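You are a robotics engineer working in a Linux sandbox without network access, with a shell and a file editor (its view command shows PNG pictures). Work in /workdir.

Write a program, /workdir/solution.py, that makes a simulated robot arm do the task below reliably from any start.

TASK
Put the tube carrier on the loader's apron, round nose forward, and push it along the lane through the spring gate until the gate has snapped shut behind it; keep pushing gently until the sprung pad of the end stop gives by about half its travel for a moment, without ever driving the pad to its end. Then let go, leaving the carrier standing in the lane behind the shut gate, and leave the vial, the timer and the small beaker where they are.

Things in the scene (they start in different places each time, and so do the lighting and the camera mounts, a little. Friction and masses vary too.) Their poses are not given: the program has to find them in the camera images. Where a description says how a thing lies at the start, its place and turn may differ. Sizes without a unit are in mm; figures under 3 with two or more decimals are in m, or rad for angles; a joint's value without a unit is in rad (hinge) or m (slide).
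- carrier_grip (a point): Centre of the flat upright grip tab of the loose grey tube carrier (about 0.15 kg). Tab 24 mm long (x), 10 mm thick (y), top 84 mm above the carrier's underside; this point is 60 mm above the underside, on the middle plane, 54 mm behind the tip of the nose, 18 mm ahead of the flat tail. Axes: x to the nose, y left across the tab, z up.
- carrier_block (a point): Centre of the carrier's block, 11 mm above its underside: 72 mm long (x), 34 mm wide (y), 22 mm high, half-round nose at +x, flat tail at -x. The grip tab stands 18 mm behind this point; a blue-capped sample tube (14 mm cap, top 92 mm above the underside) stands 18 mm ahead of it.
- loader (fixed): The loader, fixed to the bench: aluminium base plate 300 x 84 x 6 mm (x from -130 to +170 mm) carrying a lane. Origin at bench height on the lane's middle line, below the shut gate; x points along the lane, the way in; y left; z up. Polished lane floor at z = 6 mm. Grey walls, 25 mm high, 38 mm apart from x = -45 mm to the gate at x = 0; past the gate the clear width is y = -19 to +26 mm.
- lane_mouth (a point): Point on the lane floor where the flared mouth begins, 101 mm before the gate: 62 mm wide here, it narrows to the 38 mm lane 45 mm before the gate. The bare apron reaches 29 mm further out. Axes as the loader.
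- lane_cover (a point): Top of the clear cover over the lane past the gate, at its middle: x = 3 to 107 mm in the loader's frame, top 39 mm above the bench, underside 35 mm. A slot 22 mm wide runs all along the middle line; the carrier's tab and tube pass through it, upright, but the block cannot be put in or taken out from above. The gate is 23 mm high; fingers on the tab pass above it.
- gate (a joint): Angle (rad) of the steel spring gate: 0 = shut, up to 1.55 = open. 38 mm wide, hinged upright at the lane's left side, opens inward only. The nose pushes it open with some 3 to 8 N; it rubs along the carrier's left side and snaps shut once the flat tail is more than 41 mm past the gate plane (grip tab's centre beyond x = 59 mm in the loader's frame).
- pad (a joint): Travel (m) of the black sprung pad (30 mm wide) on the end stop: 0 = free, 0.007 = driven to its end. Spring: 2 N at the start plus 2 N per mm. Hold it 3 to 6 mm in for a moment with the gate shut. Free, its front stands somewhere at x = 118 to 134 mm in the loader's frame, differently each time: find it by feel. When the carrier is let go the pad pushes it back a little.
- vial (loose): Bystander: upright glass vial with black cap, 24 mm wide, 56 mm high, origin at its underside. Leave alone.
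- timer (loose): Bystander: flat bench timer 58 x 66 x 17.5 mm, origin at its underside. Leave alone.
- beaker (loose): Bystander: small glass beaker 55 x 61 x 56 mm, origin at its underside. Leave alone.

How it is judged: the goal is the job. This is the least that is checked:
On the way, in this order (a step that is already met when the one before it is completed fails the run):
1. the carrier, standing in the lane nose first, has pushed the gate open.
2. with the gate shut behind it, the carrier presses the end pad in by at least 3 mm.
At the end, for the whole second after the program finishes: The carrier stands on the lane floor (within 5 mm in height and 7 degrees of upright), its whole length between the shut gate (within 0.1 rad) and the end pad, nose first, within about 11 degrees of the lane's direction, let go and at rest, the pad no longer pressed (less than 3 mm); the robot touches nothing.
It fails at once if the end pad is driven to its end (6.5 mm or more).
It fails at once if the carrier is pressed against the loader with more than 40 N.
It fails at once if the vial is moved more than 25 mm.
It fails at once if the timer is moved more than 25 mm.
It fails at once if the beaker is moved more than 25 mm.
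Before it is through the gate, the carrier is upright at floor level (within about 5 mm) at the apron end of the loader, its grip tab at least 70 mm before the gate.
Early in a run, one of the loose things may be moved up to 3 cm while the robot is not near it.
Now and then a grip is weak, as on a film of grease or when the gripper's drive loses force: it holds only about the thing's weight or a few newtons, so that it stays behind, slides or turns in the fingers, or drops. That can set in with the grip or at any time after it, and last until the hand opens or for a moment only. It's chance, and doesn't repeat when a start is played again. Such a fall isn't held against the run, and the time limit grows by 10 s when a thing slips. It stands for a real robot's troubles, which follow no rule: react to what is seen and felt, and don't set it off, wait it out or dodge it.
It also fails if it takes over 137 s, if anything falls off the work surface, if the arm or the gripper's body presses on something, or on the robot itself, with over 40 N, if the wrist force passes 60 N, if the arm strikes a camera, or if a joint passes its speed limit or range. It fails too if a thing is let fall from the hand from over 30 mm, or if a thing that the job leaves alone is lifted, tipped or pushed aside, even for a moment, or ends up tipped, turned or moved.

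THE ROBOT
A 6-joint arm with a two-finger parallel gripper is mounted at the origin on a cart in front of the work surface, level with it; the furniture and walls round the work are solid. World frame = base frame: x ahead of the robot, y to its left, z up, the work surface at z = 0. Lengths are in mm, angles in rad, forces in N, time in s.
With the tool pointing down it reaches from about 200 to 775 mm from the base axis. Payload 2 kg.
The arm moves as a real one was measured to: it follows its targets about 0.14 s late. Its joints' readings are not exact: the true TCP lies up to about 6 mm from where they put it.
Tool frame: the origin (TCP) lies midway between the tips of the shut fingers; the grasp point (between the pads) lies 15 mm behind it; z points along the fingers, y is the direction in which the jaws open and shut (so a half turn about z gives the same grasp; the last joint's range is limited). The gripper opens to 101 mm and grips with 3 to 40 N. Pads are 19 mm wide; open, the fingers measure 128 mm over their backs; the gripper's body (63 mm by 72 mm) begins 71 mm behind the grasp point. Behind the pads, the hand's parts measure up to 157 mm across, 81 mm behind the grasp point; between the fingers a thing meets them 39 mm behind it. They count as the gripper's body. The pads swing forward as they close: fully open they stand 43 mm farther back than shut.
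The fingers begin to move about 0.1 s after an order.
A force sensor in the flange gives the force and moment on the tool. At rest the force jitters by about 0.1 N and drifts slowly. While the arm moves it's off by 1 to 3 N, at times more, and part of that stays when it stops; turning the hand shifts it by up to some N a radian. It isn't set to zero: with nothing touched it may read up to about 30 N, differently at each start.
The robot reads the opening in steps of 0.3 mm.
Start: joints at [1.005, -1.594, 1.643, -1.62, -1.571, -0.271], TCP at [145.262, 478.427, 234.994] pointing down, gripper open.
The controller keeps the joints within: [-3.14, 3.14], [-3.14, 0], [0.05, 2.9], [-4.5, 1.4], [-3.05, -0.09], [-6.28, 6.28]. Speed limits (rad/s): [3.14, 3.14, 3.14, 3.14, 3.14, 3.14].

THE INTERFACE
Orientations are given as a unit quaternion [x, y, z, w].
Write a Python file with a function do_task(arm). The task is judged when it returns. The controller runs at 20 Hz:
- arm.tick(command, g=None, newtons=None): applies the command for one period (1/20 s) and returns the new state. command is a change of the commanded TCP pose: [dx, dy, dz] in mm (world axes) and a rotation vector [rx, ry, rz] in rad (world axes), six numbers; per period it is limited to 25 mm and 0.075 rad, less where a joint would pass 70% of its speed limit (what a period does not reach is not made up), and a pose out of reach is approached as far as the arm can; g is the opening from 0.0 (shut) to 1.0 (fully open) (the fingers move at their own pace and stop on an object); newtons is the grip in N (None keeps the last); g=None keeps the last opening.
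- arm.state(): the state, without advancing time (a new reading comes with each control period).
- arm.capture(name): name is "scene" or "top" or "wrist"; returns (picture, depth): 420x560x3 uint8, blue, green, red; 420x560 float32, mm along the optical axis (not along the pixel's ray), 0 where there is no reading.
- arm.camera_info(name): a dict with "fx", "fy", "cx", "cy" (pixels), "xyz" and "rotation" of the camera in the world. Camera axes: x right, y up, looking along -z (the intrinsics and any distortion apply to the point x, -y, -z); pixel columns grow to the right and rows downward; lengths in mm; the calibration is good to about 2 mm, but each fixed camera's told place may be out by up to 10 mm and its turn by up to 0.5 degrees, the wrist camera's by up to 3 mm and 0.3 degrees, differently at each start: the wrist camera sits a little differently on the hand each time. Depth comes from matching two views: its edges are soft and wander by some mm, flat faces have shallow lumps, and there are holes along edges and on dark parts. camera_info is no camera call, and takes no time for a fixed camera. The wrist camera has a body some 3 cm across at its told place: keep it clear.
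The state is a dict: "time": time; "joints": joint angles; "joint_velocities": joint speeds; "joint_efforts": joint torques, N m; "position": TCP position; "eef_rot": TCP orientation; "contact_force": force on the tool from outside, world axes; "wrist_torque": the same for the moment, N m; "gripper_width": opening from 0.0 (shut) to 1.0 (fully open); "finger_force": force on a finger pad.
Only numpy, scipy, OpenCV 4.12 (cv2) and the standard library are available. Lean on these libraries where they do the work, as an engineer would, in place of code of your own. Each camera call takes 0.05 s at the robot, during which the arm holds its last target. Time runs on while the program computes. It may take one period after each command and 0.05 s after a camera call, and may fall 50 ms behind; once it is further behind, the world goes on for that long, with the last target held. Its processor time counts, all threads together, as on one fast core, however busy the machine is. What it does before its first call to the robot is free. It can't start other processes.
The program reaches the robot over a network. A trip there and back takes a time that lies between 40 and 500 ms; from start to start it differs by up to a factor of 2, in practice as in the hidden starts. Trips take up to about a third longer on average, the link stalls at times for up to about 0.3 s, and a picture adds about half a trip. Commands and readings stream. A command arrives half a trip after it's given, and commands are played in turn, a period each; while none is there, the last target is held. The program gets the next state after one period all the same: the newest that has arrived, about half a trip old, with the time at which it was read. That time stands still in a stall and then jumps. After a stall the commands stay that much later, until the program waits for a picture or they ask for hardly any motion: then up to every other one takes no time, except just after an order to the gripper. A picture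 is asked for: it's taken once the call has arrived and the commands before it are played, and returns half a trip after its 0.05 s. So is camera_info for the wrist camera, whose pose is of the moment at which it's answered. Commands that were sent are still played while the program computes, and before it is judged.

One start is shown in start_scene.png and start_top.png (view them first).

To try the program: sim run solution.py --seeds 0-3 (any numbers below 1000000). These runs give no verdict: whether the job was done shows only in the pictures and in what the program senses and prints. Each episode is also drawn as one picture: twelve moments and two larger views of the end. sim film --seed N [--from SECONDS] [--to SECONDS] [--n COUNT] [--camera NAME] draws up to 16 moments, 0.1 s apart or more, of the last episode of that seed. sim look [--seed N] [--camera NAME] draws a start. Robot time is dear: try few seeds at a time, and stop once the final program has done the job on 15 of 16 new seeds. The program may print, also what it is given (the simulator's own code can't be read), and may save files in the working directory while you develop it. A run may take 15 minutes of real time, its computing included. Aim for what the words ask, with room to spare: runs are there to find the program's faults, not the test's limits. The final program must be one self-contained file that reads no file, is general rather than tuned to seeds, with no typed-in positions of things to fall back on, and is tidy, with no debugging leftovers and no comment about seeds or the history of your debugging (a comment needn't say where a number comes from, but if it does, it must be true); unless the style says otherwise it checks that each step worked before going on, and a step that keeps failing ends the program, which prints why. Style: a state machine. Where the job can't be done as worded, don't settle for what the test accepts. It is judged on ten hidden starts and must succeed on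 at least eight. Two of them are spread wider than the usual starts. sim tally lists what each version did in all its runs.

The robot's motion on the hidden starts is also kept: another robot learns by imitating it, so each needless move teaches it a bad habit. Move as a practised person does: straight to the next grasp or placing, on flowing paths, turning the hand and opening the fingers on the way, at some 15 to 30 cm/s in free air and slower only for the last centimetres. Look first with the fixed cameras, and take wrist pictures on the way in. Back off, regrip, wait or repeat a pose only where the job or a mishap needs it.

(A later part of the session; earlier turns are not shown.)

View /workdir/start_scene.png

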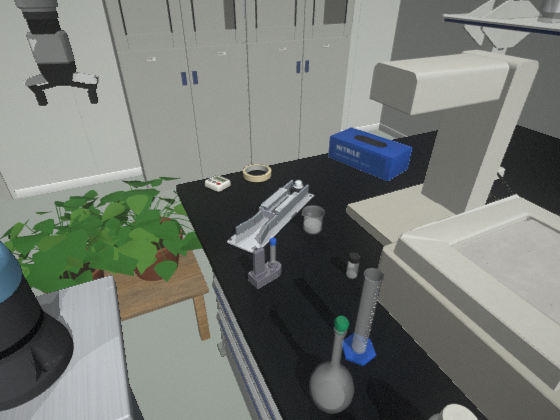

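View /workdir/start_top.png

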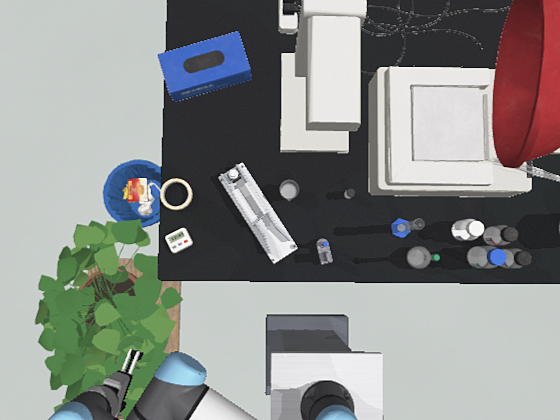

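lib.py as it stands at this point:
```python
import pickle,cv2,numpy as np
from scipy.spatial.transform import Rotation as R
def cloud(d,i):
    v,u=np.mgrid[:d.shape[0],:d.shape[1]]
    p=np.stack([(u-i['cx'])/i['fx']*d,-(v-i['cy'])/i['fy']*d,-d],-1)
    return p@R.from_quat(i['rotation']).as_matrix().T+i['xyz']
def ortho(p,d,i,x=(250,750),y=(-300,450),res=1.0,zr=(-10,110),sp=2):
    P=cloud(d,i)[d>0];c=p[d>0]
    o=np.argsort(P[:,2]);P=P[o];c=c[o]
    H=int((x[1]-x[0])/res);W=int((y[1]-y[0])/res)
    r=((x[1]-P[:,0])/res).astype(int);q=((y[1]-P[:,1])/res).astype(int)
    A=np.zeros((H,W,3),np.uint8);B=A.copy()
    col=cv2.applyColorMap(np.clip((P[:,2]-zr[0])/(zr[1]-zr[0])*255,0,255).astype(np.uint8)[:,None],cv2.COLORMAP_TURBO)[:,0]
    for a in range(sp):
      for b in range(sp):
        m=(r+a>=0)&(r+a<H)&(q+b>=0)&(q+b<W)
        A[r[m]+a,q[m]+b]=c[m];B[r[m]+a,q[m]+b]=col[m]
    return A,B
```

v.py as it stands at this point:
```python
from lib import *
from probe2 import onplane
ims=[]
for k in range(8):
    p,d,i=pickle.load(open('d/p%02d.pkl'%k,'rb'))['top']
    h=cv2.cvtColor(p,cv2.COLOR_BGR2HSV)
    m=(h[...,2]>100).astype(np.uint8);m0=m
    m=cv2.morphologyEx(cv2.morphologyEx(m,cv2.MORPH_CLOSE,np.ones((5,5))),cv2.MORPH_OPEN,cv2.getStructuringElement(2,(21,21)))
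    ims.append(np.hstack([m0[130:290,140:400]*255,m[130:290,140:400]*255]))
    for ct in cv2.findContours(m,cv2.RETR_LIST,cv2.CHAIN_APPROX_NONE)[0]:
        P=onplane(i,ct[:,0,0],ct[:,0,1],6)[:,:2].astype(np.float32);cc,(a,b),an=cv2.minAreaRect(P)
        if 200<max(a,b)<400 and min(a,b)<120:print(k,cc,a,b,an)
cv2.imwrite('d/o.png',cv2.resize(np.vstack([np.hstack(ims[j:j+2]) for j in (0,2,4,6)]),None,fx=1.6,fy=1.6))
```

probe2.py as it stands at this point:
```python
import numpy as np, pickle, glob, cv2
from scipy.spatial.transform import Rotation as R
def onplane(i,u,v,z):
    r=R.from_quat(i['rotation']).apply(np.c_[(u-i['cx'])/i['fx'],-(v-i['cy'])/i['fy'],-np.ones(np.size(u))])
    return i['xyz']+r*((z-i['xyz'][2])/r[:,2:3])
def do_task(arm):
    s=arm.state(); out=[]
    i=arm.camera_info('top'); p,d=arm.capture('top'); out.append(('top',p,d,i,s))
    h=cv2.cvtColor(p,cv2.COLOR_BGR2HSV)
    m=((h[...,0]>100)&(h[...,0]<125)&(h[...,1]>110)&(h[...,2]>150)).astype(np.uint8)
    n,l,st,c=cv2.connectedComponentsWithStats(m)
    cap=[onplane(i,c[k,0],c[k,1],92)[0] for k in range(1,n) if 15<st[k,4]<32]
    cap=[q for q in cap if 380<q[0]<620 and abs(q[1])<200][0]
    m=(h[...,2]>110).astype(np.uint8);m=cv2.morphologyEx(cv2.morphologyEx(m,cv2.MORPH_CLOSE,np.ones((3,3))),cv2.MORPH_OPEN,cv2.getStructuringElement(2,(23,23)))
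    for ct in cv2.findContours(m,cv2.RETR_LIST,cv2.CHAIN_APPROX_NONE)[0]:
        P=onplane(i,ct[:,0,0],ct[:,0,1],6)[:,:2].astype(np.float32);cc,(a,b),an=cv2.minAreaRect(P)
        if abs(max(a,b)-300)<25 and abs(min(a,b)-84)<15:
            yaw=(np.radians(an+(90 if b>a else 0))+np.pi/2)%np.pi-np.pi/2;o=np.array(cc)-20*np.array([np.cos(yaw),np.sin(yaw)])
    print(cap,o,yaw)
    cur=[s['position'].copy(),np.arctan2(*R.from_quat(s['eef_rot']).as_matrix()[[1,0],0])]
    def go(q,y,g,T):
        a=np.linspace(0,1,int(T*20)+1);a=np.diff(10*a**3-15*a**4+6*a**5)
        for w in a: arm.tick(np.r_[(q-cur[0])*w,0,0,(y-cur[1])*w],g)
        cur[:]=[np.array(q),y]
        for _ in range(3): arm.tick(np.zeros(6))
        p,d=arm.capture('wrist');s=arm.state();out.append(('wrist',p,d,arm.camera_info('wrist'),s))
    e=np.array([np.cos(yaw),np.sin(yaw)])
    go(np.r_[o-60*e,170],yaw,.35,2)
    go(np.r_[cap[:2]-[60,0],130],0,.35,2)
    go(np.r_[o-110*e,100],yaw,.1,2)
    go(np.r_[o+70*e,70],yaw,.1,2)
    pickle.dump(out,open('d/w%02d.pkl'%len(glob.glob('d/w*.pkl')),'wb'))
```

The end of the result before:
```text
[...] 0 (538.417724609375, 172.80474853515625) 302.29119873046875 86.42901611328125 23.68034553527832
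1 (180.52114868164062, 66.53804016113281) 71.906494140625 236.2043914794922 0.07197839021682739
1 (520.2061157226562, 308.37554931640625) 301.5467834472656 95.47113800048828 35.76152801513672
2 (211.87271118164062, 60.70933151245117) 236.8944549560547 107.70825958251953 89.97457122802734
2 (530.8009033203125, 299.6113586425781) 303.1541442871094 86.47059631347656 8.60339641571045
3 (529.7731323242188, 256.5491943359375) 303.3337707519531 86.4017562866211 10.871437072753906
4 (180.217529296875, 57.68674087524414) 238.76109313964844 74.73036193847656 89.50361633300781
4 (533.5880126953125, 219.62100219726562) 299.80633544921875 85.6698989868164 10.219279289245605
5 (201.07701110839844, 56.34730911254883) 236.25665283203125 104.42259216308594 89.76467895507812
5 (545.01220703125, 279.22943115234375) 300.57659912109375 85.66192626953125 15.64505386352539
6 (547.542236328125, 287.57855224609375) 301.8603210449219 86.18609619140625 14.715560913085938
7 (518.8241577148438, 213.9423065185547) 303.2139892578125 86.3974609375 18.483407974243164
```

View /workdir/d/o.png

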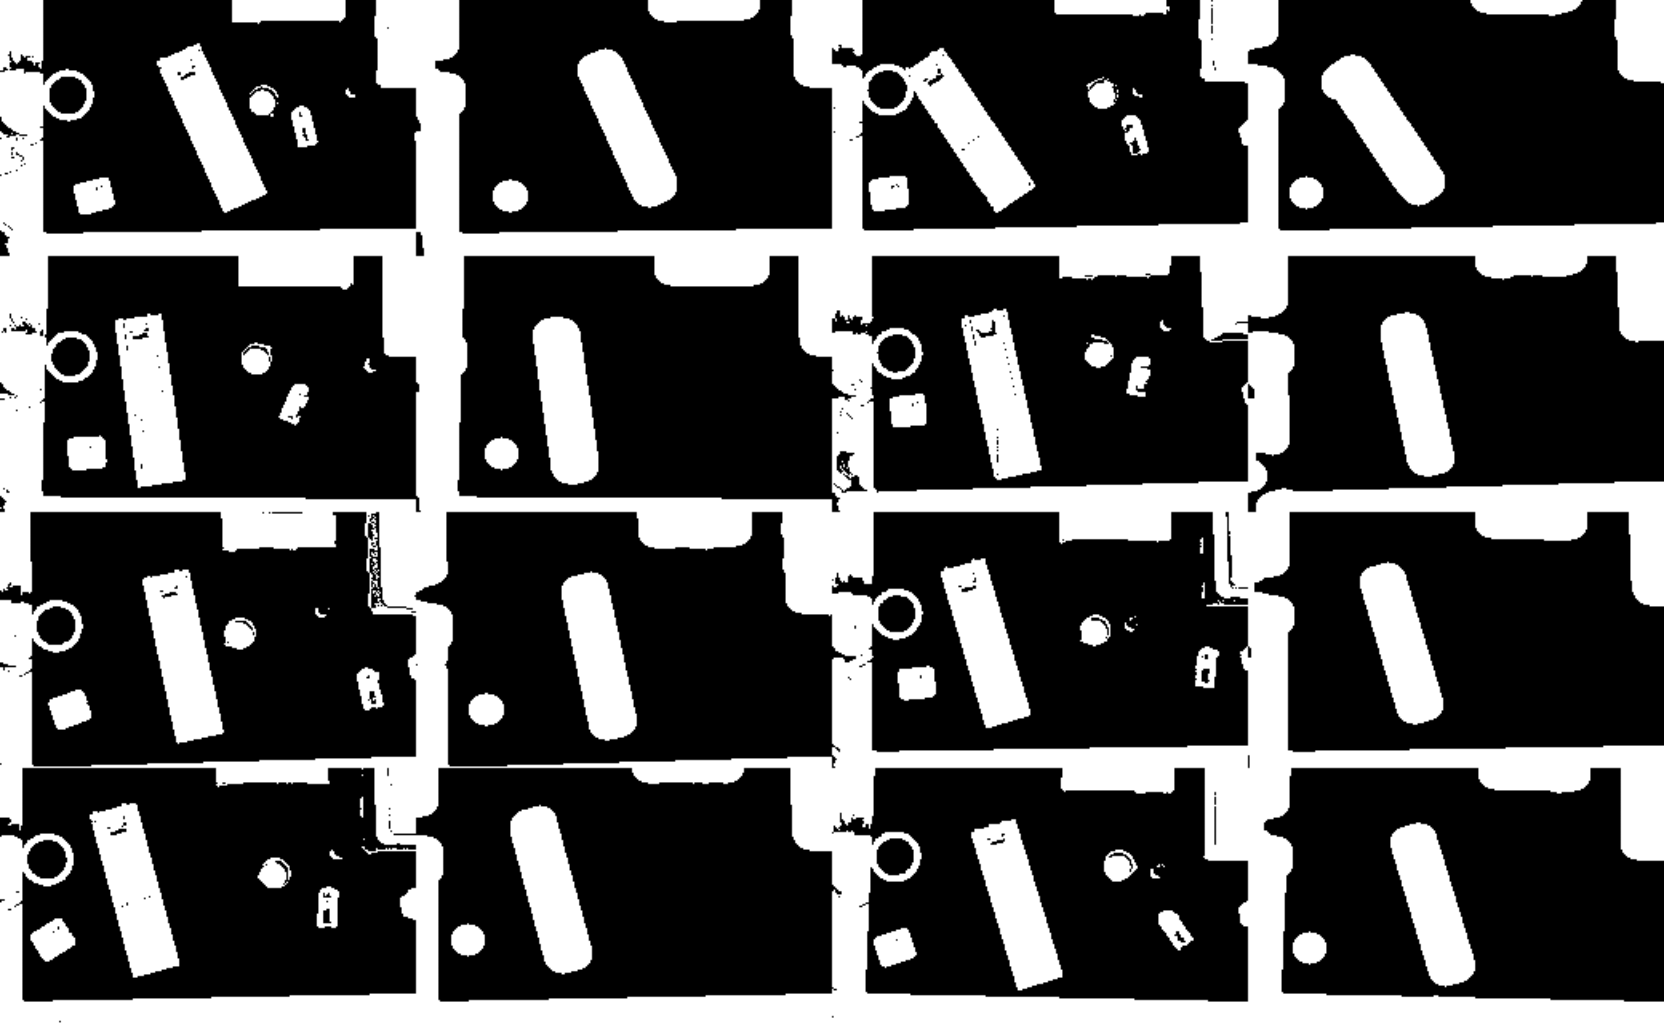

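```bash
cd /workdir; sed -i 's/>110).astype(np.uint8);m=/>100).astype(np.uint8);m=/; s/np.ones((3,3))/np.ones((5,5))/; s/(23,23)/(21,21)/' probe2.py
sim run probe2.py --seeds 0-1;  cat > v.py <<'E'
from lib import *
for k in range(2):
    o=pickle.load(open('d/w%02d.pkl'%k,'rb'))[1:]
    cv2.imwrite(f'd/o{k}.png',cv2.resize(np.vstack([np.hstack([o[0][1],o[1][1]]),np.hstack([o[2][1],o[3][1]])]),None,fx=1.6,fy=1.6,interpolation=cv2.INTER_CUBIC))
    for _,p,d,i,s in o:
        Rt=R.from_quat(s['eef_rot']);print(Rt.inv().apply(i['xyz']-s['position']),s['time'],s['contact_force'],s['gripper_width'])
E
python3 v.py
```

View /workdir/d/o0.png

View /workdir/d/o1.png

```text
seed 0: ran (15.17 s)
  peaks (forces smoothed over 0.04 s; joint_speed as a share of its limit): {'wrist_N': 1.39, 'joint_speed': 0.21}
  printed:
    [541.21691364  31.83864261  92.        ] [511.02595302 296.61947954] 0.15015759430842612
seed 1: ran (14.84 s)
  peaks (forces smoothed over 0.04 s; joint_speed as a share of its limit): {'wrist_N': 0.75, 'joint_speed': 0.23}
  printed:
    [521.48275512  19.58841802  92.        ] [503.97698745 296.68729044] 0.6241564094083283
seed 0 drawn, picture: /workdir/pics/film_12_0.png
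seed 1 drawn, picture: /workdir/pics/film_12_1.png
2 run
[  95.23538491   -4.94434072 -174.09613295] 3.425 [ 11.3176864    5.85591768 -18.59935578] 0.349781746031746
[  95.23135017   -4.94550018 -174.11166711] 6.7 [ 11.36794399   5.28422298 -18.2576211 ] 0.349781746031746
[  95.23604392   -4.94507877 -174.10788664] 10.0 [ 11.34376553   5.05569739 -18.23501536] 0.10034722222222221
[  95.24384873   -4.94792697 -174.11628338] 13.1833 [ 11.13902606   5.73492691 -18.26231101] 0.10034722222222221
[  95.2327053    -4.93168491 -174.1076768 ] 3.25 [ -1.33002518 -10.94306587  -4.6409813 ] 0.349781746031746
[  95.23342815   -4.94456936 -174.11393069] 6.4667 [-4.50439111 -9.79489723 -4.8857786 ] 0.349781746031746
[  95.24163562   -4.94707278 -174.11309454] 9.6833 [ -1.07764749 -11.57705069  -4.68960097] 0.10034722222222221
[  95.23632823   -4.95265653 -174.10204103] 12.9417 [ -1.5931947  -11.19920006  -4.25691537] 0.10034722222222221
```

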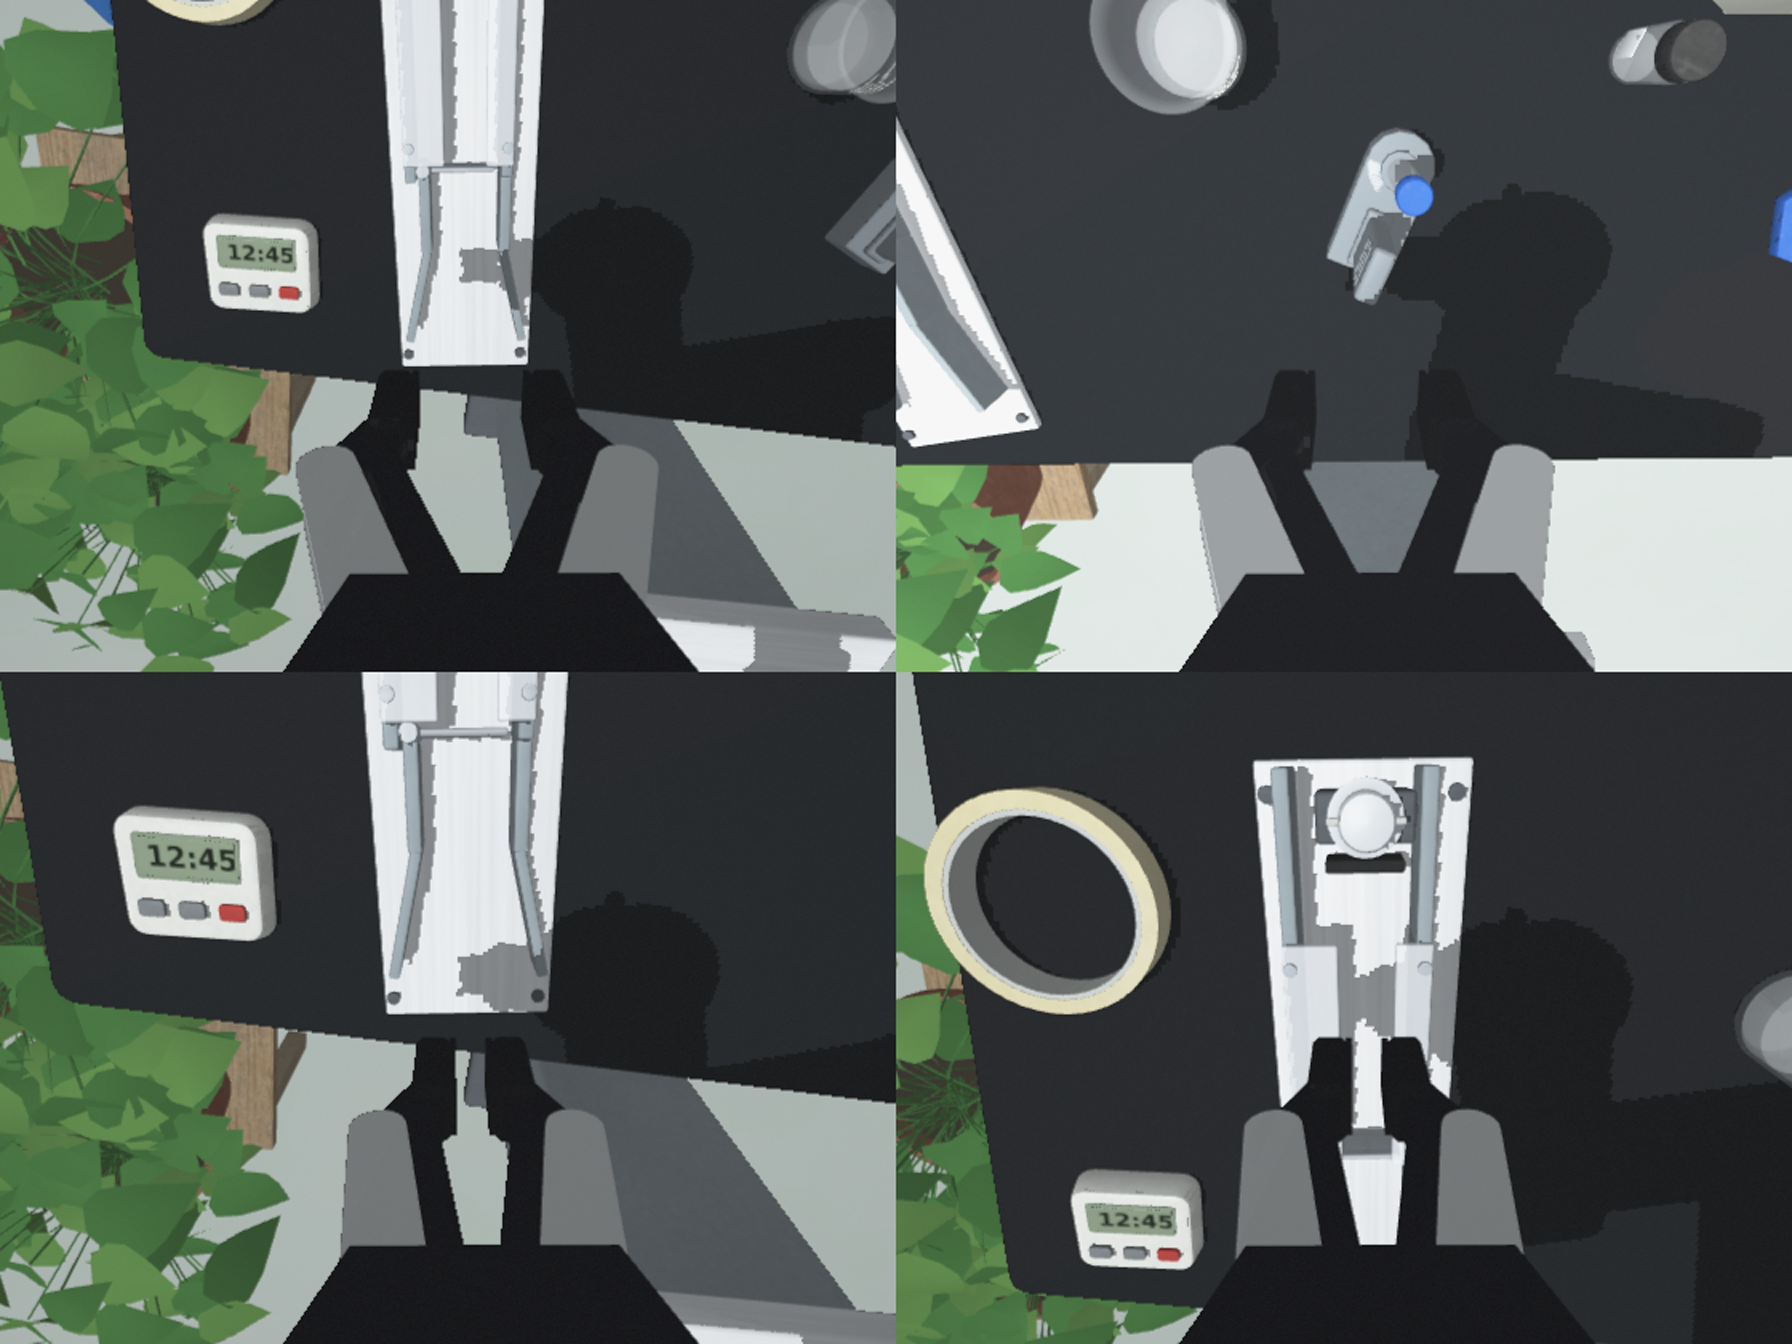

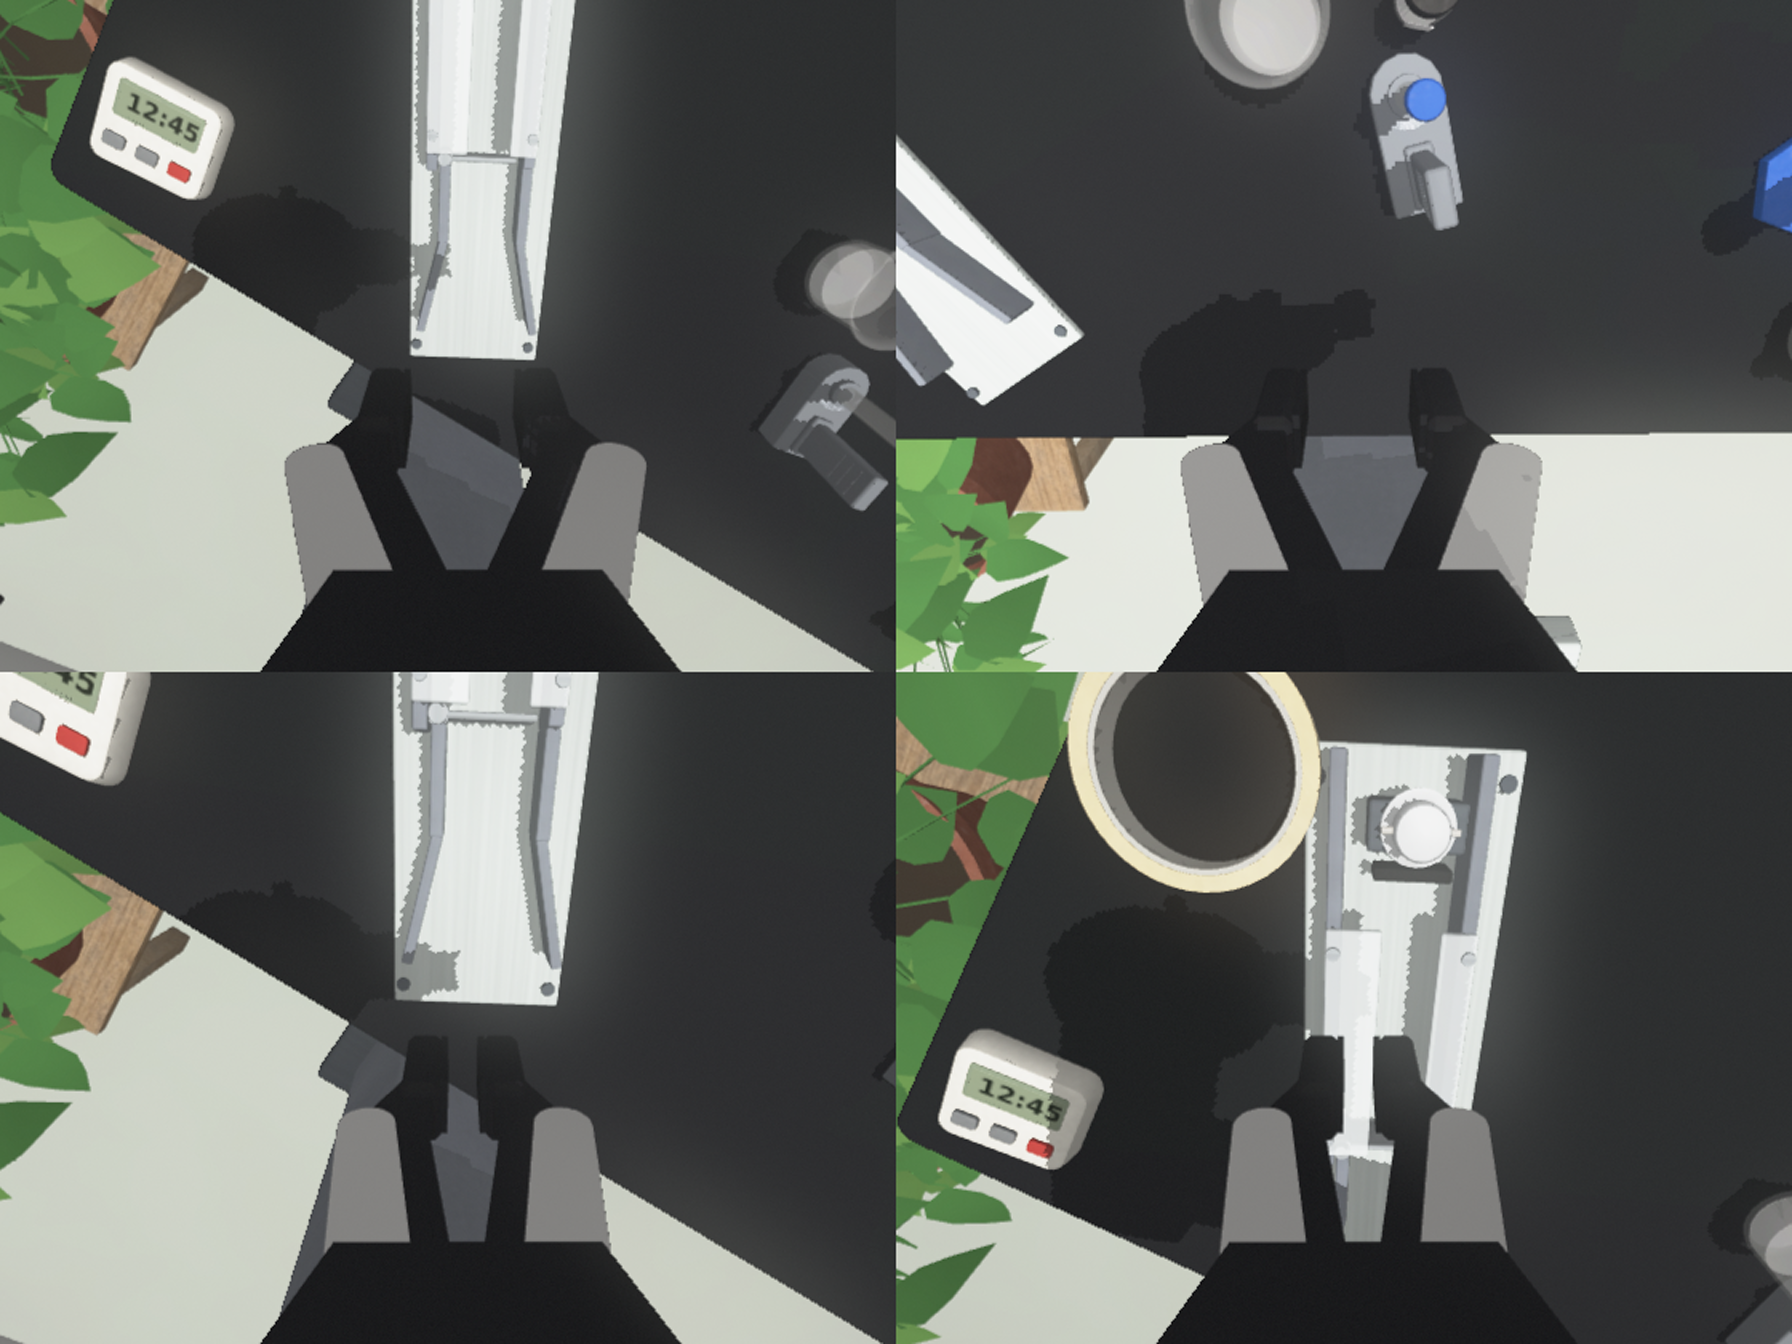

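```bash
cd /workdir; cat > v.py <<'E'
from lib import *
rows=[]
for k in range(2):
    o=pickle.load(open('d/w%02d.pkl'%k,'rb'))[1:]
    for _,p,z,i,s in o:
        P=cloud(z,i);m=(z>0)&(p.max(-1)<75)&(abs(P[...,2])<12)&(P[...,0]>370)
        Q=P[m];c=np.linalg.lstsq(np.c_[Q[:,:2]-s['position'][:2],np.ones(len(Q))],Q[:,2],rcond=None)[0];print(m.sum(),c.round(4),np.median(Q[:,2]),np.std(Q[:,2]),z[z>0].min())
    r=[]
    for j in (1,3):
        _,p,z,i,s=o[j];P=cloud(z,i)
        c=cv2.applyColorMap(np.clip((P[...,2]+10)/110*255,0,255).astype(np.uint8),cv2.COLORMAP_TURBO);c[z==0]=0;r.append(c)
    _,p,z,i,s=o[1];x,y=s['position'][:2]
    r.append(cv2.resize(ortho(p,z,i,x=(x-20,x+100),y=(y-60,y+60),res=.5,zr=(-10,100))[1],(420,420)))
    rows.append(np.hstack(r))
cv2.imwrite('d/o.png',np.vstack(rows))
E
python3 v.py
```

View /workdir/d/o.png

```text
78842 [0.0068 0.0113 5.0812] 4.857272732531953 1.9996830642927756 84.74214
126223 [0.0092 0.0075 4.7787] 4.999392674848025 1.5257507434309308 84.53679
84839 [0.0057 0.0117 4.8103] 4.813126659310001 1.7955485498110524 84.636246
134723 [0.0064 0.0114 5.9834] 5.969231926915427 1.870694313300117 84.65079
92324 [5.5000e-03 7.8000e-03 6.3294e+00] 6.2139289819975545 1.6555899444802358 84.194565
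120267 [8.8000e-03 4.3000e-03 5.6625e+00] 5.920691777211971 1.1730082314232948 84.12921
98884 [5.6000e-03 7.7000e-03 5.6324e+00] 5.603819688391184 1.2951295910476797 83.92693
121615 [5.0000e-03 8.0000e-03 6.7074e+00] 6.636177890952467 1.373226916659106 84.062546
```

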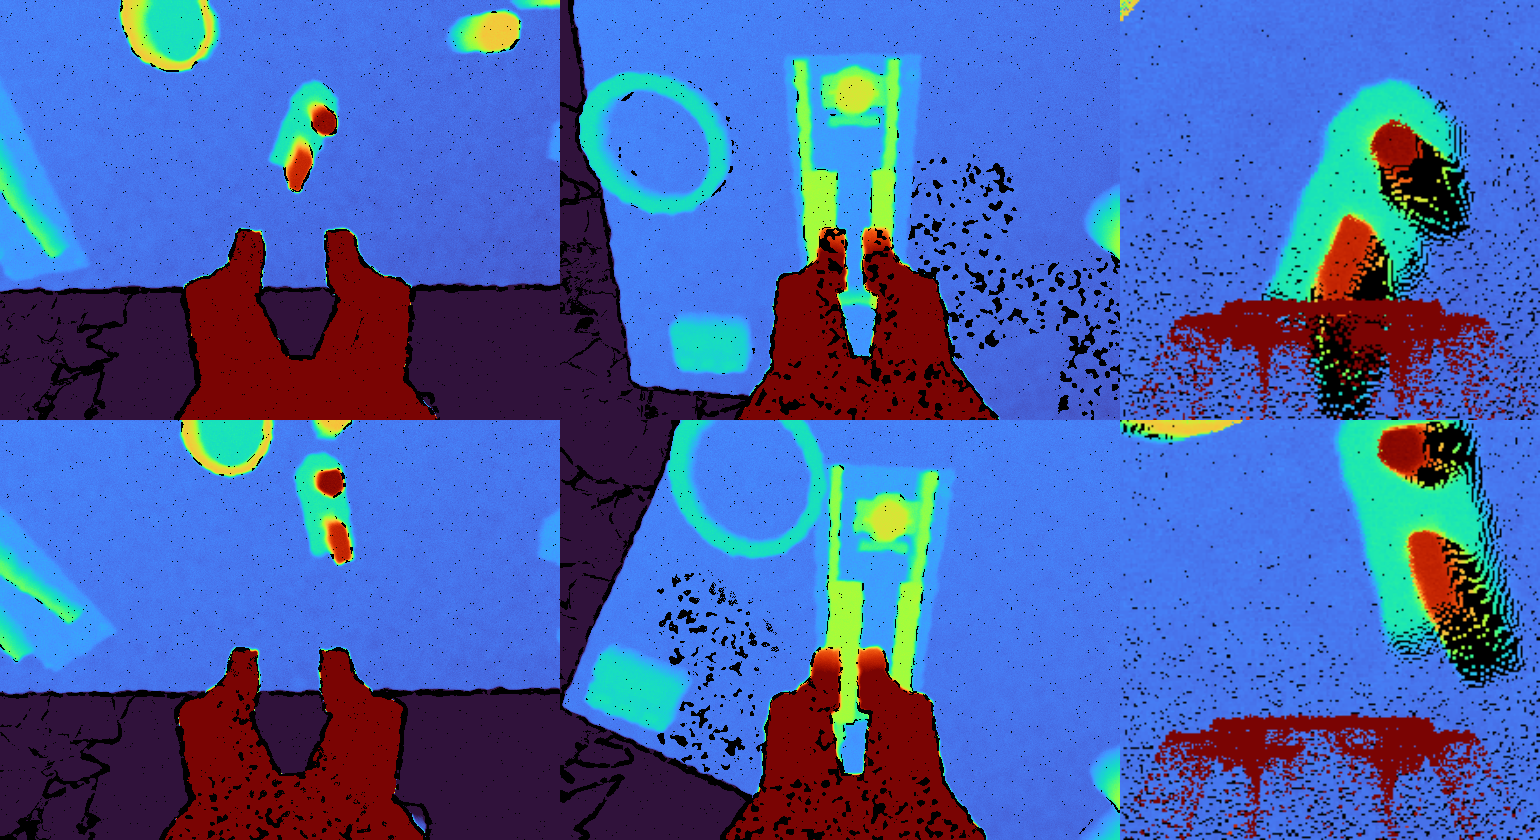

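```bash
cd /workdir; cat > core.py <<'E'
"""Load the tube carrier: apron, spring gate, end pad, let go.  Lengths in mm, forces in N."""
from dataclasses import dataclass

import cv2
import numpy as np
from scipy.interpolate import BSpline
from scipy.optimize import least_squares
from scipy.spatial.transform import Rotation

DT = 0.05
UP = np.array([0.0, 0.0, 1.0])
TOOL_DOWN = Rotation.from_euler("x", np.pi)

# Carrier, in a frame on its underside below the middle of the tab.
CAP = np.array([36.0, 0.0, 92.0])
CAP_DIAMETER = 14.0
TAB_TOP = 84.0
NOSE_X, TAIL_X, HALF_WIDTH, BLOCK_TOP = 54.0, -18.0, 17.0, 22.0

# Loader, in its own frame.
PLATE_X, PLATE_HALF_WIDTH, FLOOR = (-130.0, 170.0), 42.0, 6.0


class StepFailed(Exception):
    """A step did not do what it should have."""


# ---------------------------------------------------------------- geometry

@dataclass
class Frame:
    pos: np.ndarray
    rot: Rotation

    @staticmethod
    def flat(x, y, z, yaw):
        return Frame(np.array([x, y, z], float), Rotation.from_euler("z", yaw))

    def __mul__(self, other):
        return Frame(self.point(other.pos), self.rot * other.rot)

    def inv(self):
        return Frame(-self.rot.inv().apply(self.pos), self.rot.inv())

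    def point(self, local):
        return self.pos + np.asarray(local, float) @ self.rot.as_matrix().T

    def local(self, point):
        return (np.asarray(point, float) - self.pos) @ self.rot.as_matrix()

    def shifted(self, x=0.0, y=0.0, z=0.0):
        return Frame(self.point([x, y, z]), self.rot)

    @property
    def yaw(self):
        x, y, _ = self.rot.apply([1.0, 0.0, 0.0])
        return np.arctan2(y, x)


# -------------------------------------------------------------- perception

class View:
    """A picture with its points, in a frame levelled so that the bench is z = 0."""

    def __init__(self, picture, depth, info, camera):
        self.focal = np.array([info["fx"], -info["fy"]])
        self.centre = np.array([info["cx"], info["cy"]])
        self.hsv = cv2.cvtColor(picture, cv2.COLOR_BGR2HSV)
        self.valid = depth > 0
        rows, cols = np.indices(depth.shape)
        in_camera = self._rays(np.dstack([cols, rows])) * depth[..., None]
        sample = self.valid[::5, ::5]
        normal, offset, on_bench = self._fit_bench(camera.point(in_camera[::5, ::5][sample]))
        tilt = Rotation.align_vectors([UP], [normal])[0]
        self.camera = Frame(np.r_[camera.pos[:2], camera.pos @ normal - offset], tilt * camera.rot)
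        self.to_robot = camera * self.camera.inv()
        self.points = self.camera.point(in_camera)
        value = self.hsv[..., 2].astype(np.float32) + 1
        bench_value = np.median(value[::5, ::5][sample][on_bench])
        # -1 on the black bench, +1 on anything clearly brighter.
        self.bright = np.clip(2 * np.log(value / bench_value) / np.log(2.4) - 1, -1, 1).astype(np.float32)

    @staticmethod
    def _fit_bench(points):
        near = np.abs(points[:, 2]) < 30
        if near.sum() < 200:
            raise StepFailed("the bench is not in view")
        design = np.c_[points[:, :2], np.ones(len(points))]
        plane = np.array([0.0, 0.0, np.median(points[near, 2])])
        for band in (10.0, 6.0, 4.0, 3.0):
            on_bench = np.abs(design @ plane - points[:, 2]) < band
            plane = np.linalg.lstsq(design[on_bench], points[on_bench, 2], rcond=None)[0]
        normal = np.array([-plane[0], -plane[1], 1.0])
        length = np.linalg.norm(normal)
        return normal / length, plane[2] / length, on_bench

    def _rays(self, pixels):
        xy = (np.asarray(pixels, float) - self.centre) / self.focal
        return np.concatenate([xy, -np.ones_like(xy[..., :1])], axis=-1)

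    def project(self, points):
        p = self.camera.local(points)
        return p[..., :2] / -p[..., 2:] * self.focal + self.centre

    def at_height(self, pixel, z):
        ray = self.camera.rot.apply(self._rays(pixel))
        return self.camera.pos + ray * (z - self.camera.pos[2]) / ray[2]

    def brightness(self, pixels):
        """Samples the brightness map on a 2-D array of pixels; 0 outside the picture."""
        return cv2.remap(self.bright, pixels.astype(np.float32), None, cv2.INTER_LINEAR)

    def heights_near(self, point, radius):
        points = self.points[self.valid]
        return points[np.hypot(*(points[:, :2] - point[:2]).T) < radius, 2]

    def blue_caps(self):
        """Yields (pixel, mask) of each round blue blob that has the size of the tube's cap."""
        blue = cv2.inRange(self.hsv, (103, 110, 80), (120, 255, 255))
        count, labels, stats, centroids = cv2.connectedComponentsWithStats(blue)
        for k in range(1, count):
            width, height, area = stats[k, 2:]
            if area < 8 or max(width, height) > 2 * min(width, height):
                continue
            mask = (labels == k) & self.valid
            if not mask.any():
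                continue
            top = np.median(self.points[mask], axis=0)
            size = np.sqrt(4 * area / np.pi) * -self.camera.local(top)[2] / self.focal[0]
            if 0.7 < size / CAP_DIAMETER < 1.5 and 20 < top[2] < 200:
                yield centroids[k], mask


def match_plate(view, low, high, step, yaws):
    """Best (x, y, yaw) of the bright base plate's centre, searched in a view from above."""
    xs, ys = np.meshgrid(np.arange(low[0], high[0], step), np.arange(low[1], high[1], step))
    above = view.brightness(view.project(np.dstack([xs, ys, np.full(xs.shape, FLOOR)])))
    half_length, rim = (PLATE_X[1] - PLATE_X[0]) / 2, 12.0
    n = int((np.hypot(half_length, PLATE_HALF_WIDTH) + rim) / step) + 1
    u, v = np.meshgrid(*[np.arange(-n, n + 1) * step] * 2)
    best = (-np.inf,)
    for yaw in yaws:
        c, s = np.cos(yaw), np.sin(yaw)
        outside = np.maximum(np.abs(c * u + s * v) - half_length, np.abs(c * v - s * u) - PLATE_HALF_WIDTH)
        kernel = (-np.clip(outside / step, -1, 1) * (np.abs(outside) < rim)).astype(np.float32)
        _, score, _, (col, row) = cv2.minMaxLoc(cv2.matchTemplate(above, kernel, cv2.TM_CCORR))
        best = max(best, (score, xs[row + n, col + n], ys[row + n, col + n], yaw))
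    return best[1:]


def fit_plate(view, x, y, yaw):
    """Refines the loader's pose on the plate's outline; returns it and the length of edge that fits."""
    along = np.arange(PLATE_X[0] + 4, PLATE_X[1] - 3, 2.0)
    across = np.arange(4 - PLATE_HALF_WIDTH, PLATE_HALF_WIDTH - 3, 2.0)
    outline = np.array([(a, s * PLATE_HALF_WIDTH, FLOOR, 0, s, 0) for s in (-1, 1) for a in along]
                       + [(e, a, FLOOR, np.sign(e), 0, 0) for e in PLATE_X for a in across])
    edge, outward = outline[:, :3], outline[:, 3:]
    pose = np.array([x, y, yaw])

    def place(p):
        return Frame.flat(p[0], p[1], 0, p[2])

    # Where a side face of the plate shows, the outline is that face's lower edge.
    edge[np.sum((place(pose).local(view.camera.pos) - edge) * outward, axis=1) > 0, 2] = 0
    for reach in (7.0, 3.0):
        offsets = np.linspace(-reach, reach, 41)
        pixels = view.project(place(pose).point(edge[:, None] + outward[:, None] * offsets[:, None]))
        profile = view.brightness(pixels)
        seen = np.all((pixels > 1) & (pixels < np.array(view.bright.shape[::-1]) - 2), axis=(1, 2))
        drop = np.clip(-np.diff(profile, axis=1), 0, None) ** 2
        found = seen & (profile[:, 0] - profile[:, -1] > 0.7)
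        if found.sum() < 20:
            raise StepFailed("the loader's outline is not in view")
        shift = drop[found] @ (offsets[1:] + offsets[:-1]) / 2 / drop[found].sum(axis=1)
        target = place(pose).point(edge[found] + outward[found] * shift[:, None])

        def gaps(p):
            return np.sum((place(p).local(target) - edge[found]) * outward[found], axis=1)

        pose = least_squares(gaps, pose, loss="cauchy", f_scale=0.7, x_scale=[1, 1, 0.01]).x
    fits = outward[found][np.abs(gaps(pose)) < 2.0]
    sides, ends = 2 * np.abs(fits[:, [1, 0]]).sum(axis=0)
    if sides < 120 or ends < 12:
        raise StepFailed("the loader's outline does not fit the picture")
    return place(pose)


def loader_from_centre(x, y, yaw):
    return Frame.flat(x, y, 0, yaw).shifted(x=-np.mean(PLATE_X))


def find_loader(view):
    """Searches the whole reach of the arm for the loader."""
    x, y, yaw = match_plate(view, (40, -800), (980, 800), 6.0, np.radians(np.arange(0, 180, 3)))
    both_ways = [loader_from_centre(x, y, yaw), loader_from_centre(x, y, yaw + np.pi)]
    # The end stop stands high where the apron, at the other end, is flat.
    loader = max(both_ways, key=lambda f: view.heights_near(f.point([145, 0, 0]), 14).mean())
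    return fit_plate(view, *loader.pos[:2], loader.yaw)


def refine_loader(view, rough):
    """The loader's frame for the robot, from a wrist picture."""
    rough = view.to_robot.inv() * rough
    centre = rough.point([np.mean(PLATE_X), 0, 0])[:2]
    loader = loader_from_centre(*match_plate(view, centre - 205, centre + 205, 3.0,
                                             rough.yaw + np.radians([-2, -1, 0, 1, 2])))
    return view.to_robot * fit_plate(view, *loader.pos[:2], loader.yaw)


def find_carrier(view):
    """Rough pose of the carrier from afar: a blue cap above a bright block on the dark bench."""
    x, y = (g.ravel() for g in np.meshgrid(np.arange(-30.0, 67, 3), np.arange(-27.0, 28, 3)))
    radius = np.hypot(np.clip(x - (NOSE_X - HALF_WIDTH), 0, None), y)
    outside = np.maximum(radius - HALF_WIDTH, TAIL_X - x)
    inner, ring = outside < -1, (outside > 2) & (outside < 9)
    weight = (inner / inner.sum() - ring / ring.sum()) / 2
    yaws = np.radians(np.arange(-180, 180, 4))
    block = np.c_[x, y, np.full(len(x), BLOCK_TOP)] - CAP
    turned = block @ Rotation.from_euler("z", yaws).as_matrix().transpose(0, 2, 1)
    best_score, best = 0.35, None
    for pixel, _ in view.blue_caps():
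        cap = view.at_height(pixel, CAP[2])
        scores = view.brightness(view.project(cap + turned)) @ weight
        if scores.max() > best_score and 200 < np.hypot(*cap[:2]) < 800:
            best_score, best = scores.max(), Frame.flat(*cap, yaws[scores.argmax()]).shifted(*-CAP)
    if best is None:
        raise StepFailed("no upright carrier in view")
    return best


def nearest_cap(view, expected):
    """Centre of the top of the tube's cap in a wrist picture, in the view's frame."""
    caps = []
    for _, mask in view.blue_caps():
        height = np.median(view.points[cv2.erode(mask.astype(np.uint8), np.ones((5, 5))) > 0, 2])
        rows, cols = np.nonzero(mask)
        caps.append(view.at_height([cols.mean(), rows.mean()], height))
    if not caps:
        raise StepFailed("the tube's cap is not in view")
    return min(caps, key=lambda cap: np.linalg.norm(cap - expected))


def measure_carrier(view, rough):
    """The carrier's frame for the robot, from the tops of its cap and tab in a wrist picture."""
    cap = nearest_cap(view, view.to_robot.local(rough.point(CAP)))
    rel = view.points - cap
    distance = np.hypot(rel[..., 0], rel[..., 1])
    on_tab = view.valid & (np.abs(distance - CAP[0]) < 17) & (np.abs(rel[..., 2] + CAP[2] - TAB_TOP) < 4)
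    if on_tab.sum() < 80:
        raise StepFailed("the carrier's tab is not in view")
    x, y, _ = -np.median(rel[on_tab], axis=0)
    return view.to_robot * Frame.flat(*cap, np.arctan2(y, x)).shifted(*-CAP)
E
cat > v.py <<'E'
from core import *
import pickle,time
def mk(p,d,i): return View(p,d,i,Frame(i['xyz'],Rotation.from_quat(i['rotation'])))
f=lambda F:(F.pos.round(1).tolist(),round(np.degrees(F.yaw),2))
for k in range(8):
    t=time.process_time();v=mk(*pickle.load(open('d/p%02d.pkl'%k,'rb'))['top']);t1=time.process_time()
    L=find_loader(v);t2=time.process_time();C=find_carrier(v);print(f(L),f(C),np.round([t1-t,t2-t1,time.process_time()-t2],3))
for k in range(2):
    o=pickle.load(open('d/w%02d.pkl'%k,'rb'));v=mk(*o[0][1:4]);L=find_loader(v);C=find_carrier(v);print('top',f(L),f(C))
    for j in (1,3,4):
        t=time.process_time();v=mk(*o[j][1:4]);print(f(refine_loader(v,L)),time.process_time()-t)
    v=mk(*o[2][1:4]);c=measure_carrier(v,C);print(f(c),f(v.to_robot.inv()*c),f(v.to_robot*find_carrier(v)))
E
python3 v.py
```

```text
([523.2, 173.3, 0.0], np.float64(23.62)) ([522.9, 12.7, 0.0], np.float64(12.0)) [0.025 0.052 0.005]
([506.1, 288.7, 0.0], np.float64(32.95)) ([490.0, 1.4, -0.0], np.float64(16.0)) [0.013 0.057 0.005]
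([511.2, 295.6, 0.0], np.float64(8.64)) ([508.2, 46.8, -0.0], np.float64(-24.0)) [0.01  0.042 0.005]
([505.7, 248.2, 0.0], np.float64(10.87)) ([532.2, 5.1, -0.0], np.float64(-16.0)) [0.009 0.039 0.007]
([517.5, 215.0, 0.0], np.float64(10.22)) ([448.9, -108.9, 0.0], np.float64(8.0)) [0.009 0.04  0.005]
([526.0, 275.0, 0.0], np.float64(15.62)) ([474.2, -117.5, 0.0], np.float64(-8.0)) [0.009 0.046 0.007]
([518.3, 282.1, 0.0], np.float64(14.67)) ([483.6, -52.6, 0.0], np.float64(-4.0)) [0.01  0.043 0.005]
([495.1, 212.4, 0.0], np.float64(18.5)) ([462.7, -76.6, 0.0], np.float64(36.0)) [0.009 0.045 0.005]
top ([511.2, 295.6, 0.0], np.float64(8.64)) ([508.2, 46.8, -0.0], np.float64(-24.0))
([507.1, 297.6, 5.6], np.float64(9.29)) 0.01869235700000016
([506.8, 297.7, 5.7], np.float64(9.35)) 0.021645718000000036
([507.9, 295.4, 5.4], np.float64(9.34)) 0.01966021699999998
([509.0, 29.1, 4.8], np.float64(-22.92)) ([506.2, 26.8, -0.2], np.float64(-22.91)) ([509.2, 29.9, 5.0], np.float64(-24.0))
top ([506.1, 288.7, 0.0], np.float64(32.95)) ([490.0, 1.4, -0.0], np.float64(16.0))
([512.0, 289.6, 6.9], np.float64(33.42)) 0.019878556999999963
([511.3, 290.0, 6.6], np.float64(33.53)) 0.020610927999999973
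Traceback (most recent call last):
  File "/workdir/v.py", line 11, in <module>
    t=time.process_time();v=mk(*o[j][1:4]);print(f(refine_loader(v,L)),time.process_time()-t)
                                                   ~~~~~~~~~~~~~^^^^^
  File "/workdir/core.py", line 207, in refine_loader
    return view.to_robot * fit_plate(view, *loader.pos[:2], loader.yaw)
                           ~~~~~~~~~^^^^^^^^^^^^^^^^^^^^^^^^^^^^^^^^^^^
  File "/workdir/core.py", line 184, in fit_plate
    raise StepFailed("the loader's outline does not fit the picture")
core.StepFailed: the loader's outline does not fit the picture
```

```bash
cd /workdir; cat > v.py <<'E'
from core import *
import pickle,time
def mk(p,d,i): return View(p,d,i,Frame(i['xyz'],Rotation.from_quat(i['rotation'])))
o=pickle.load(open('d/w01.pkl','rb'));v=mk(*o[0][1:4]);L=find_loader(v)
v=mk(*o[4][1:4]);rough = v.to_robot.inv() * L
centre = rough.point([np.mean(PLATE_X), 0, 0])[:2]
l=loader_from_centre(*match_plate(v, centre - 205, centre + 205, 3.0,rough.yaw + np.radians([-2, -1, 0, 1, 2])))
print(l.pos,np.degrees(l.yaw))
im=cv2.cvtColor(((v.bright+1)*127).astype(np.uint8),cv2.COLOR_GRAY2BGR)
cv2.polylines(im,[v.project(l.point([[-130,42,6],[170,42,6],[170,-42,6],[-130,-42,6]])).astype(np.int32)],True,(0,0,255))
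cv2.imwrite('d/o.png',cv2.resize(im,None,fx=2,fy=2))
print(v.hsv[120,370:410,2])
E
python3 v.py
```

View /workdir/d/o.png

```text
[522.20044566 269.97315732   0.        ] 34.9470576351604
[229 230 232 234 233 231 230 231 232 233 233 232 223 162  77  76  76  76
  74  74  75  73  73  72  72  72  71  69  70  70  69  67  69  68  67  67
  65  65  64  63]
```

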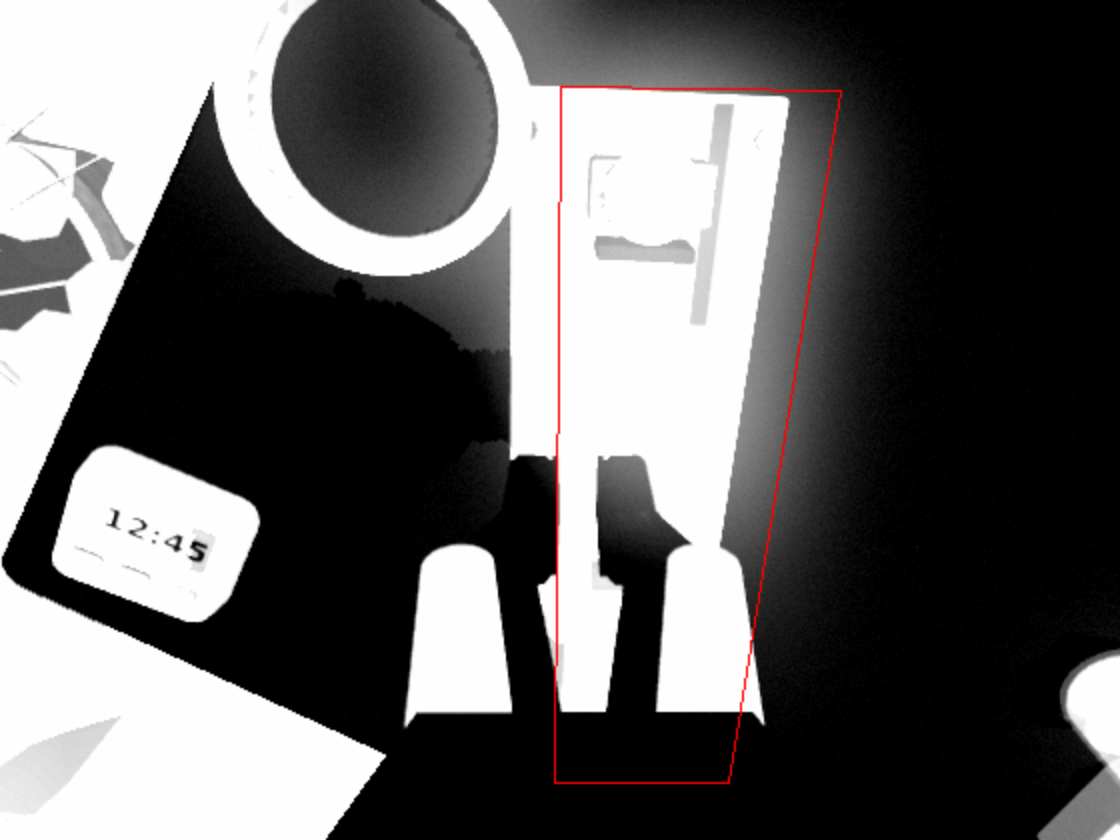

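```bash
cd /workdir; python3 - <<'E'
s=open('core.py').read()
s=s.replace('''        value = self.hsv[..., 2].astype(np.float32) + 1
        bench_value = np.median(value[::5, ::5][sample][on_bench])
        # -1 on the black bench, +1 on anything clearly brighter.
        self.bright = np.clip(2 * np.log(value / bench_value) / np.log(2.4) - 1, -1, 1).astype(np.float32)
''','''        self.value = self.hsv[..., 2].astype(np.float32)
        bench_value = np.median(self.value[::5, ::5][sample][on_bench])
        # -1 on the black bench, +1 on anything clearly brighter.
        self.bright = np.clip((self.value - bench_value - 45) / 25, -1, 1)
        # 1 where neither the hand nor anything else that is tall blocks the view.
        tall = (self.valid & (self.points[..., 2] > 55)).astype(np.uint8)
        self.clear = 1 - cv2.dilate(tall, np.ones((7, 7))).astype(np.float32)
''')
s=s.replace('''    def brightness(self, pixels):
        """Samples the brightness map on a 2-D array of pixels; 0 outside the picture."""
        return cv2.remap(self.bright, pixels.astype(np.float32), None, cv2.INTER_LINEAR)
''','''    def sample(self, image, points):
        """Values of an image at a 2-D array of points in space; 0 outside the picture."""
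        return cv2.remap(image, self.project(points).astype(np.float32), None, cv2.INTER_LINEAR)
''')
s=s.replace("view.brightness(view.project(np.dstack([xs, ys, np.full(xs.shape, FLOOR)])))","view.sample(view.bright * view.clear, np.dstack([xs, ys, np.full(xs.shape, FLOOR)]))")
s=s.replace("view.brightness(view.project(cap + turned))","view.sample(view.bright, cap + turned)")
a=s.index("        pixels = view.project(place(pose)");b=s.index("        if found.sum() < 20")
s=s[:a]+'''        probes = place(pose).point(edge[:, None] + outward[:, None] * offsets[:, None])
        profile = view.sample(view.value, probes)
        drop = np.clip(-np.diff(profile, axis=1), 0, None) ** 2
        found = (view.sample(view.clear, probes).min(axis=1) > 0.99) & (profile[:, 0] > 1.6 * profile[:, -1])
'''+s[b:]
open('core.py','w').write(s)
E
cat > v.py <<'E'
from core import *
import pickle,time
def mk(p,d,i): return View(p,d,i,Frame(i['xyz'],Rotation.from_quat(i['rotation'])))
f=lambda F:(F.pos.round(1).tolist(),float(round(np.degrees(F.yaw),2)))
for k in range(8):
    t=time.process_time();v=mk(*pickle.load(open('d/p%02d.pkl'%k,'rb'))['top']);t1=time.process_time()
    L=find_loader(v);t2=time.process_time();C=find_carrier(v);print(f(L),f(C),np.round([t1-t,t2-t1,time.process_time()-t2],3))
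for k in range(2):
    o=pickle.load(open('d/w%02d.pkl'%k,'rb'));v=mk(*o[0][1:4]);L=find_loader(v);C=find_carrier(v);print('top',f(L),f(C))
    for j in (1,3,4):
        t=time.process_time();v=mk(*o[j][1:4]);print(f(refine_loader(v,L)),time.process_time()-t)
    v=mk(*o[2][1:4]);c=measure_carrier(v,C);print(f(c),f(v.to_robot.inv()*c),f(v.to_robot*find_carrier(v)))
E
python3 v.py
```

```text
([523.5, 173.5, 0.0], 23.66) ([522.9, 12.7, 0.0], 12.0) [0.019 0.045 0.005]
([506.9, 290.2, 0.0], 32.99) ([490.0, 1.4, -0.0], 16.0) [0.014 0.041 0.005]
([511.3, 295.5, 0.0], 8.63) ([508.2, 46.8, -0.0], -24.0) [0.012 0.04  0.005]
([506.0, 248.0, 0.0], 10.87) ([532.2, 5.1, -0.0], -16.0) [0.012 0.041 0.008]
([518.0, 215.0, 0.0], 10.24) ([448.9, -108.9, 0.0], 8.0) [0.009 0.038 0.004]
([527.2, 274.7, 0.0], 15.63) ([474.2, -117.5, 0.0], -8.0) [0.009 0.04  0.006]
([518.7, 282.0, 0.0], 14.66) ([483.6, -52.6, 0.0], -4.0) [0.009 0.039 0.005]
([496.0, 213.1, 0.0], 18.5) ([462.7, -76.6, 0.0], 36.0) [0.01  0.039 0.005]
top ([511.3, 295.5, 0.0], 8.63) ([508.2, 46.8, -0.0], -24.0)
([507.6, 297.5, 5.6], 9.33) 0.01933295700000004
([507.2, 297.7, 5.7], 9.38) 0.01980896100000007
([507.5, 295.0, 5.4], 9.4) 0.020716246999999965
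([509.0, 29.1, 4.8], -22.92) ([506.2, 26.8, -0.2], -22.91) ([509.2, 29.9, 5.0], -24.0)
top ([506.9, 290.2, 0.0], 32.99) ([490.0, 1.4, -0.0], 16.0)
([512.5, 289.7, 6.9], 33.43) 0.02003904699999981
([511.7, 290.0, 6.6], 33.51) 0.021569608000000073
([511.5, 287.7, 6.0], 33.46) 0.020493727999999933
([519.6, -8.5, 5.6], 14.62) ([517.1, -9.8, -0.5], 14.62) ([519.9, -9.4, 6.0], 16.0)
```

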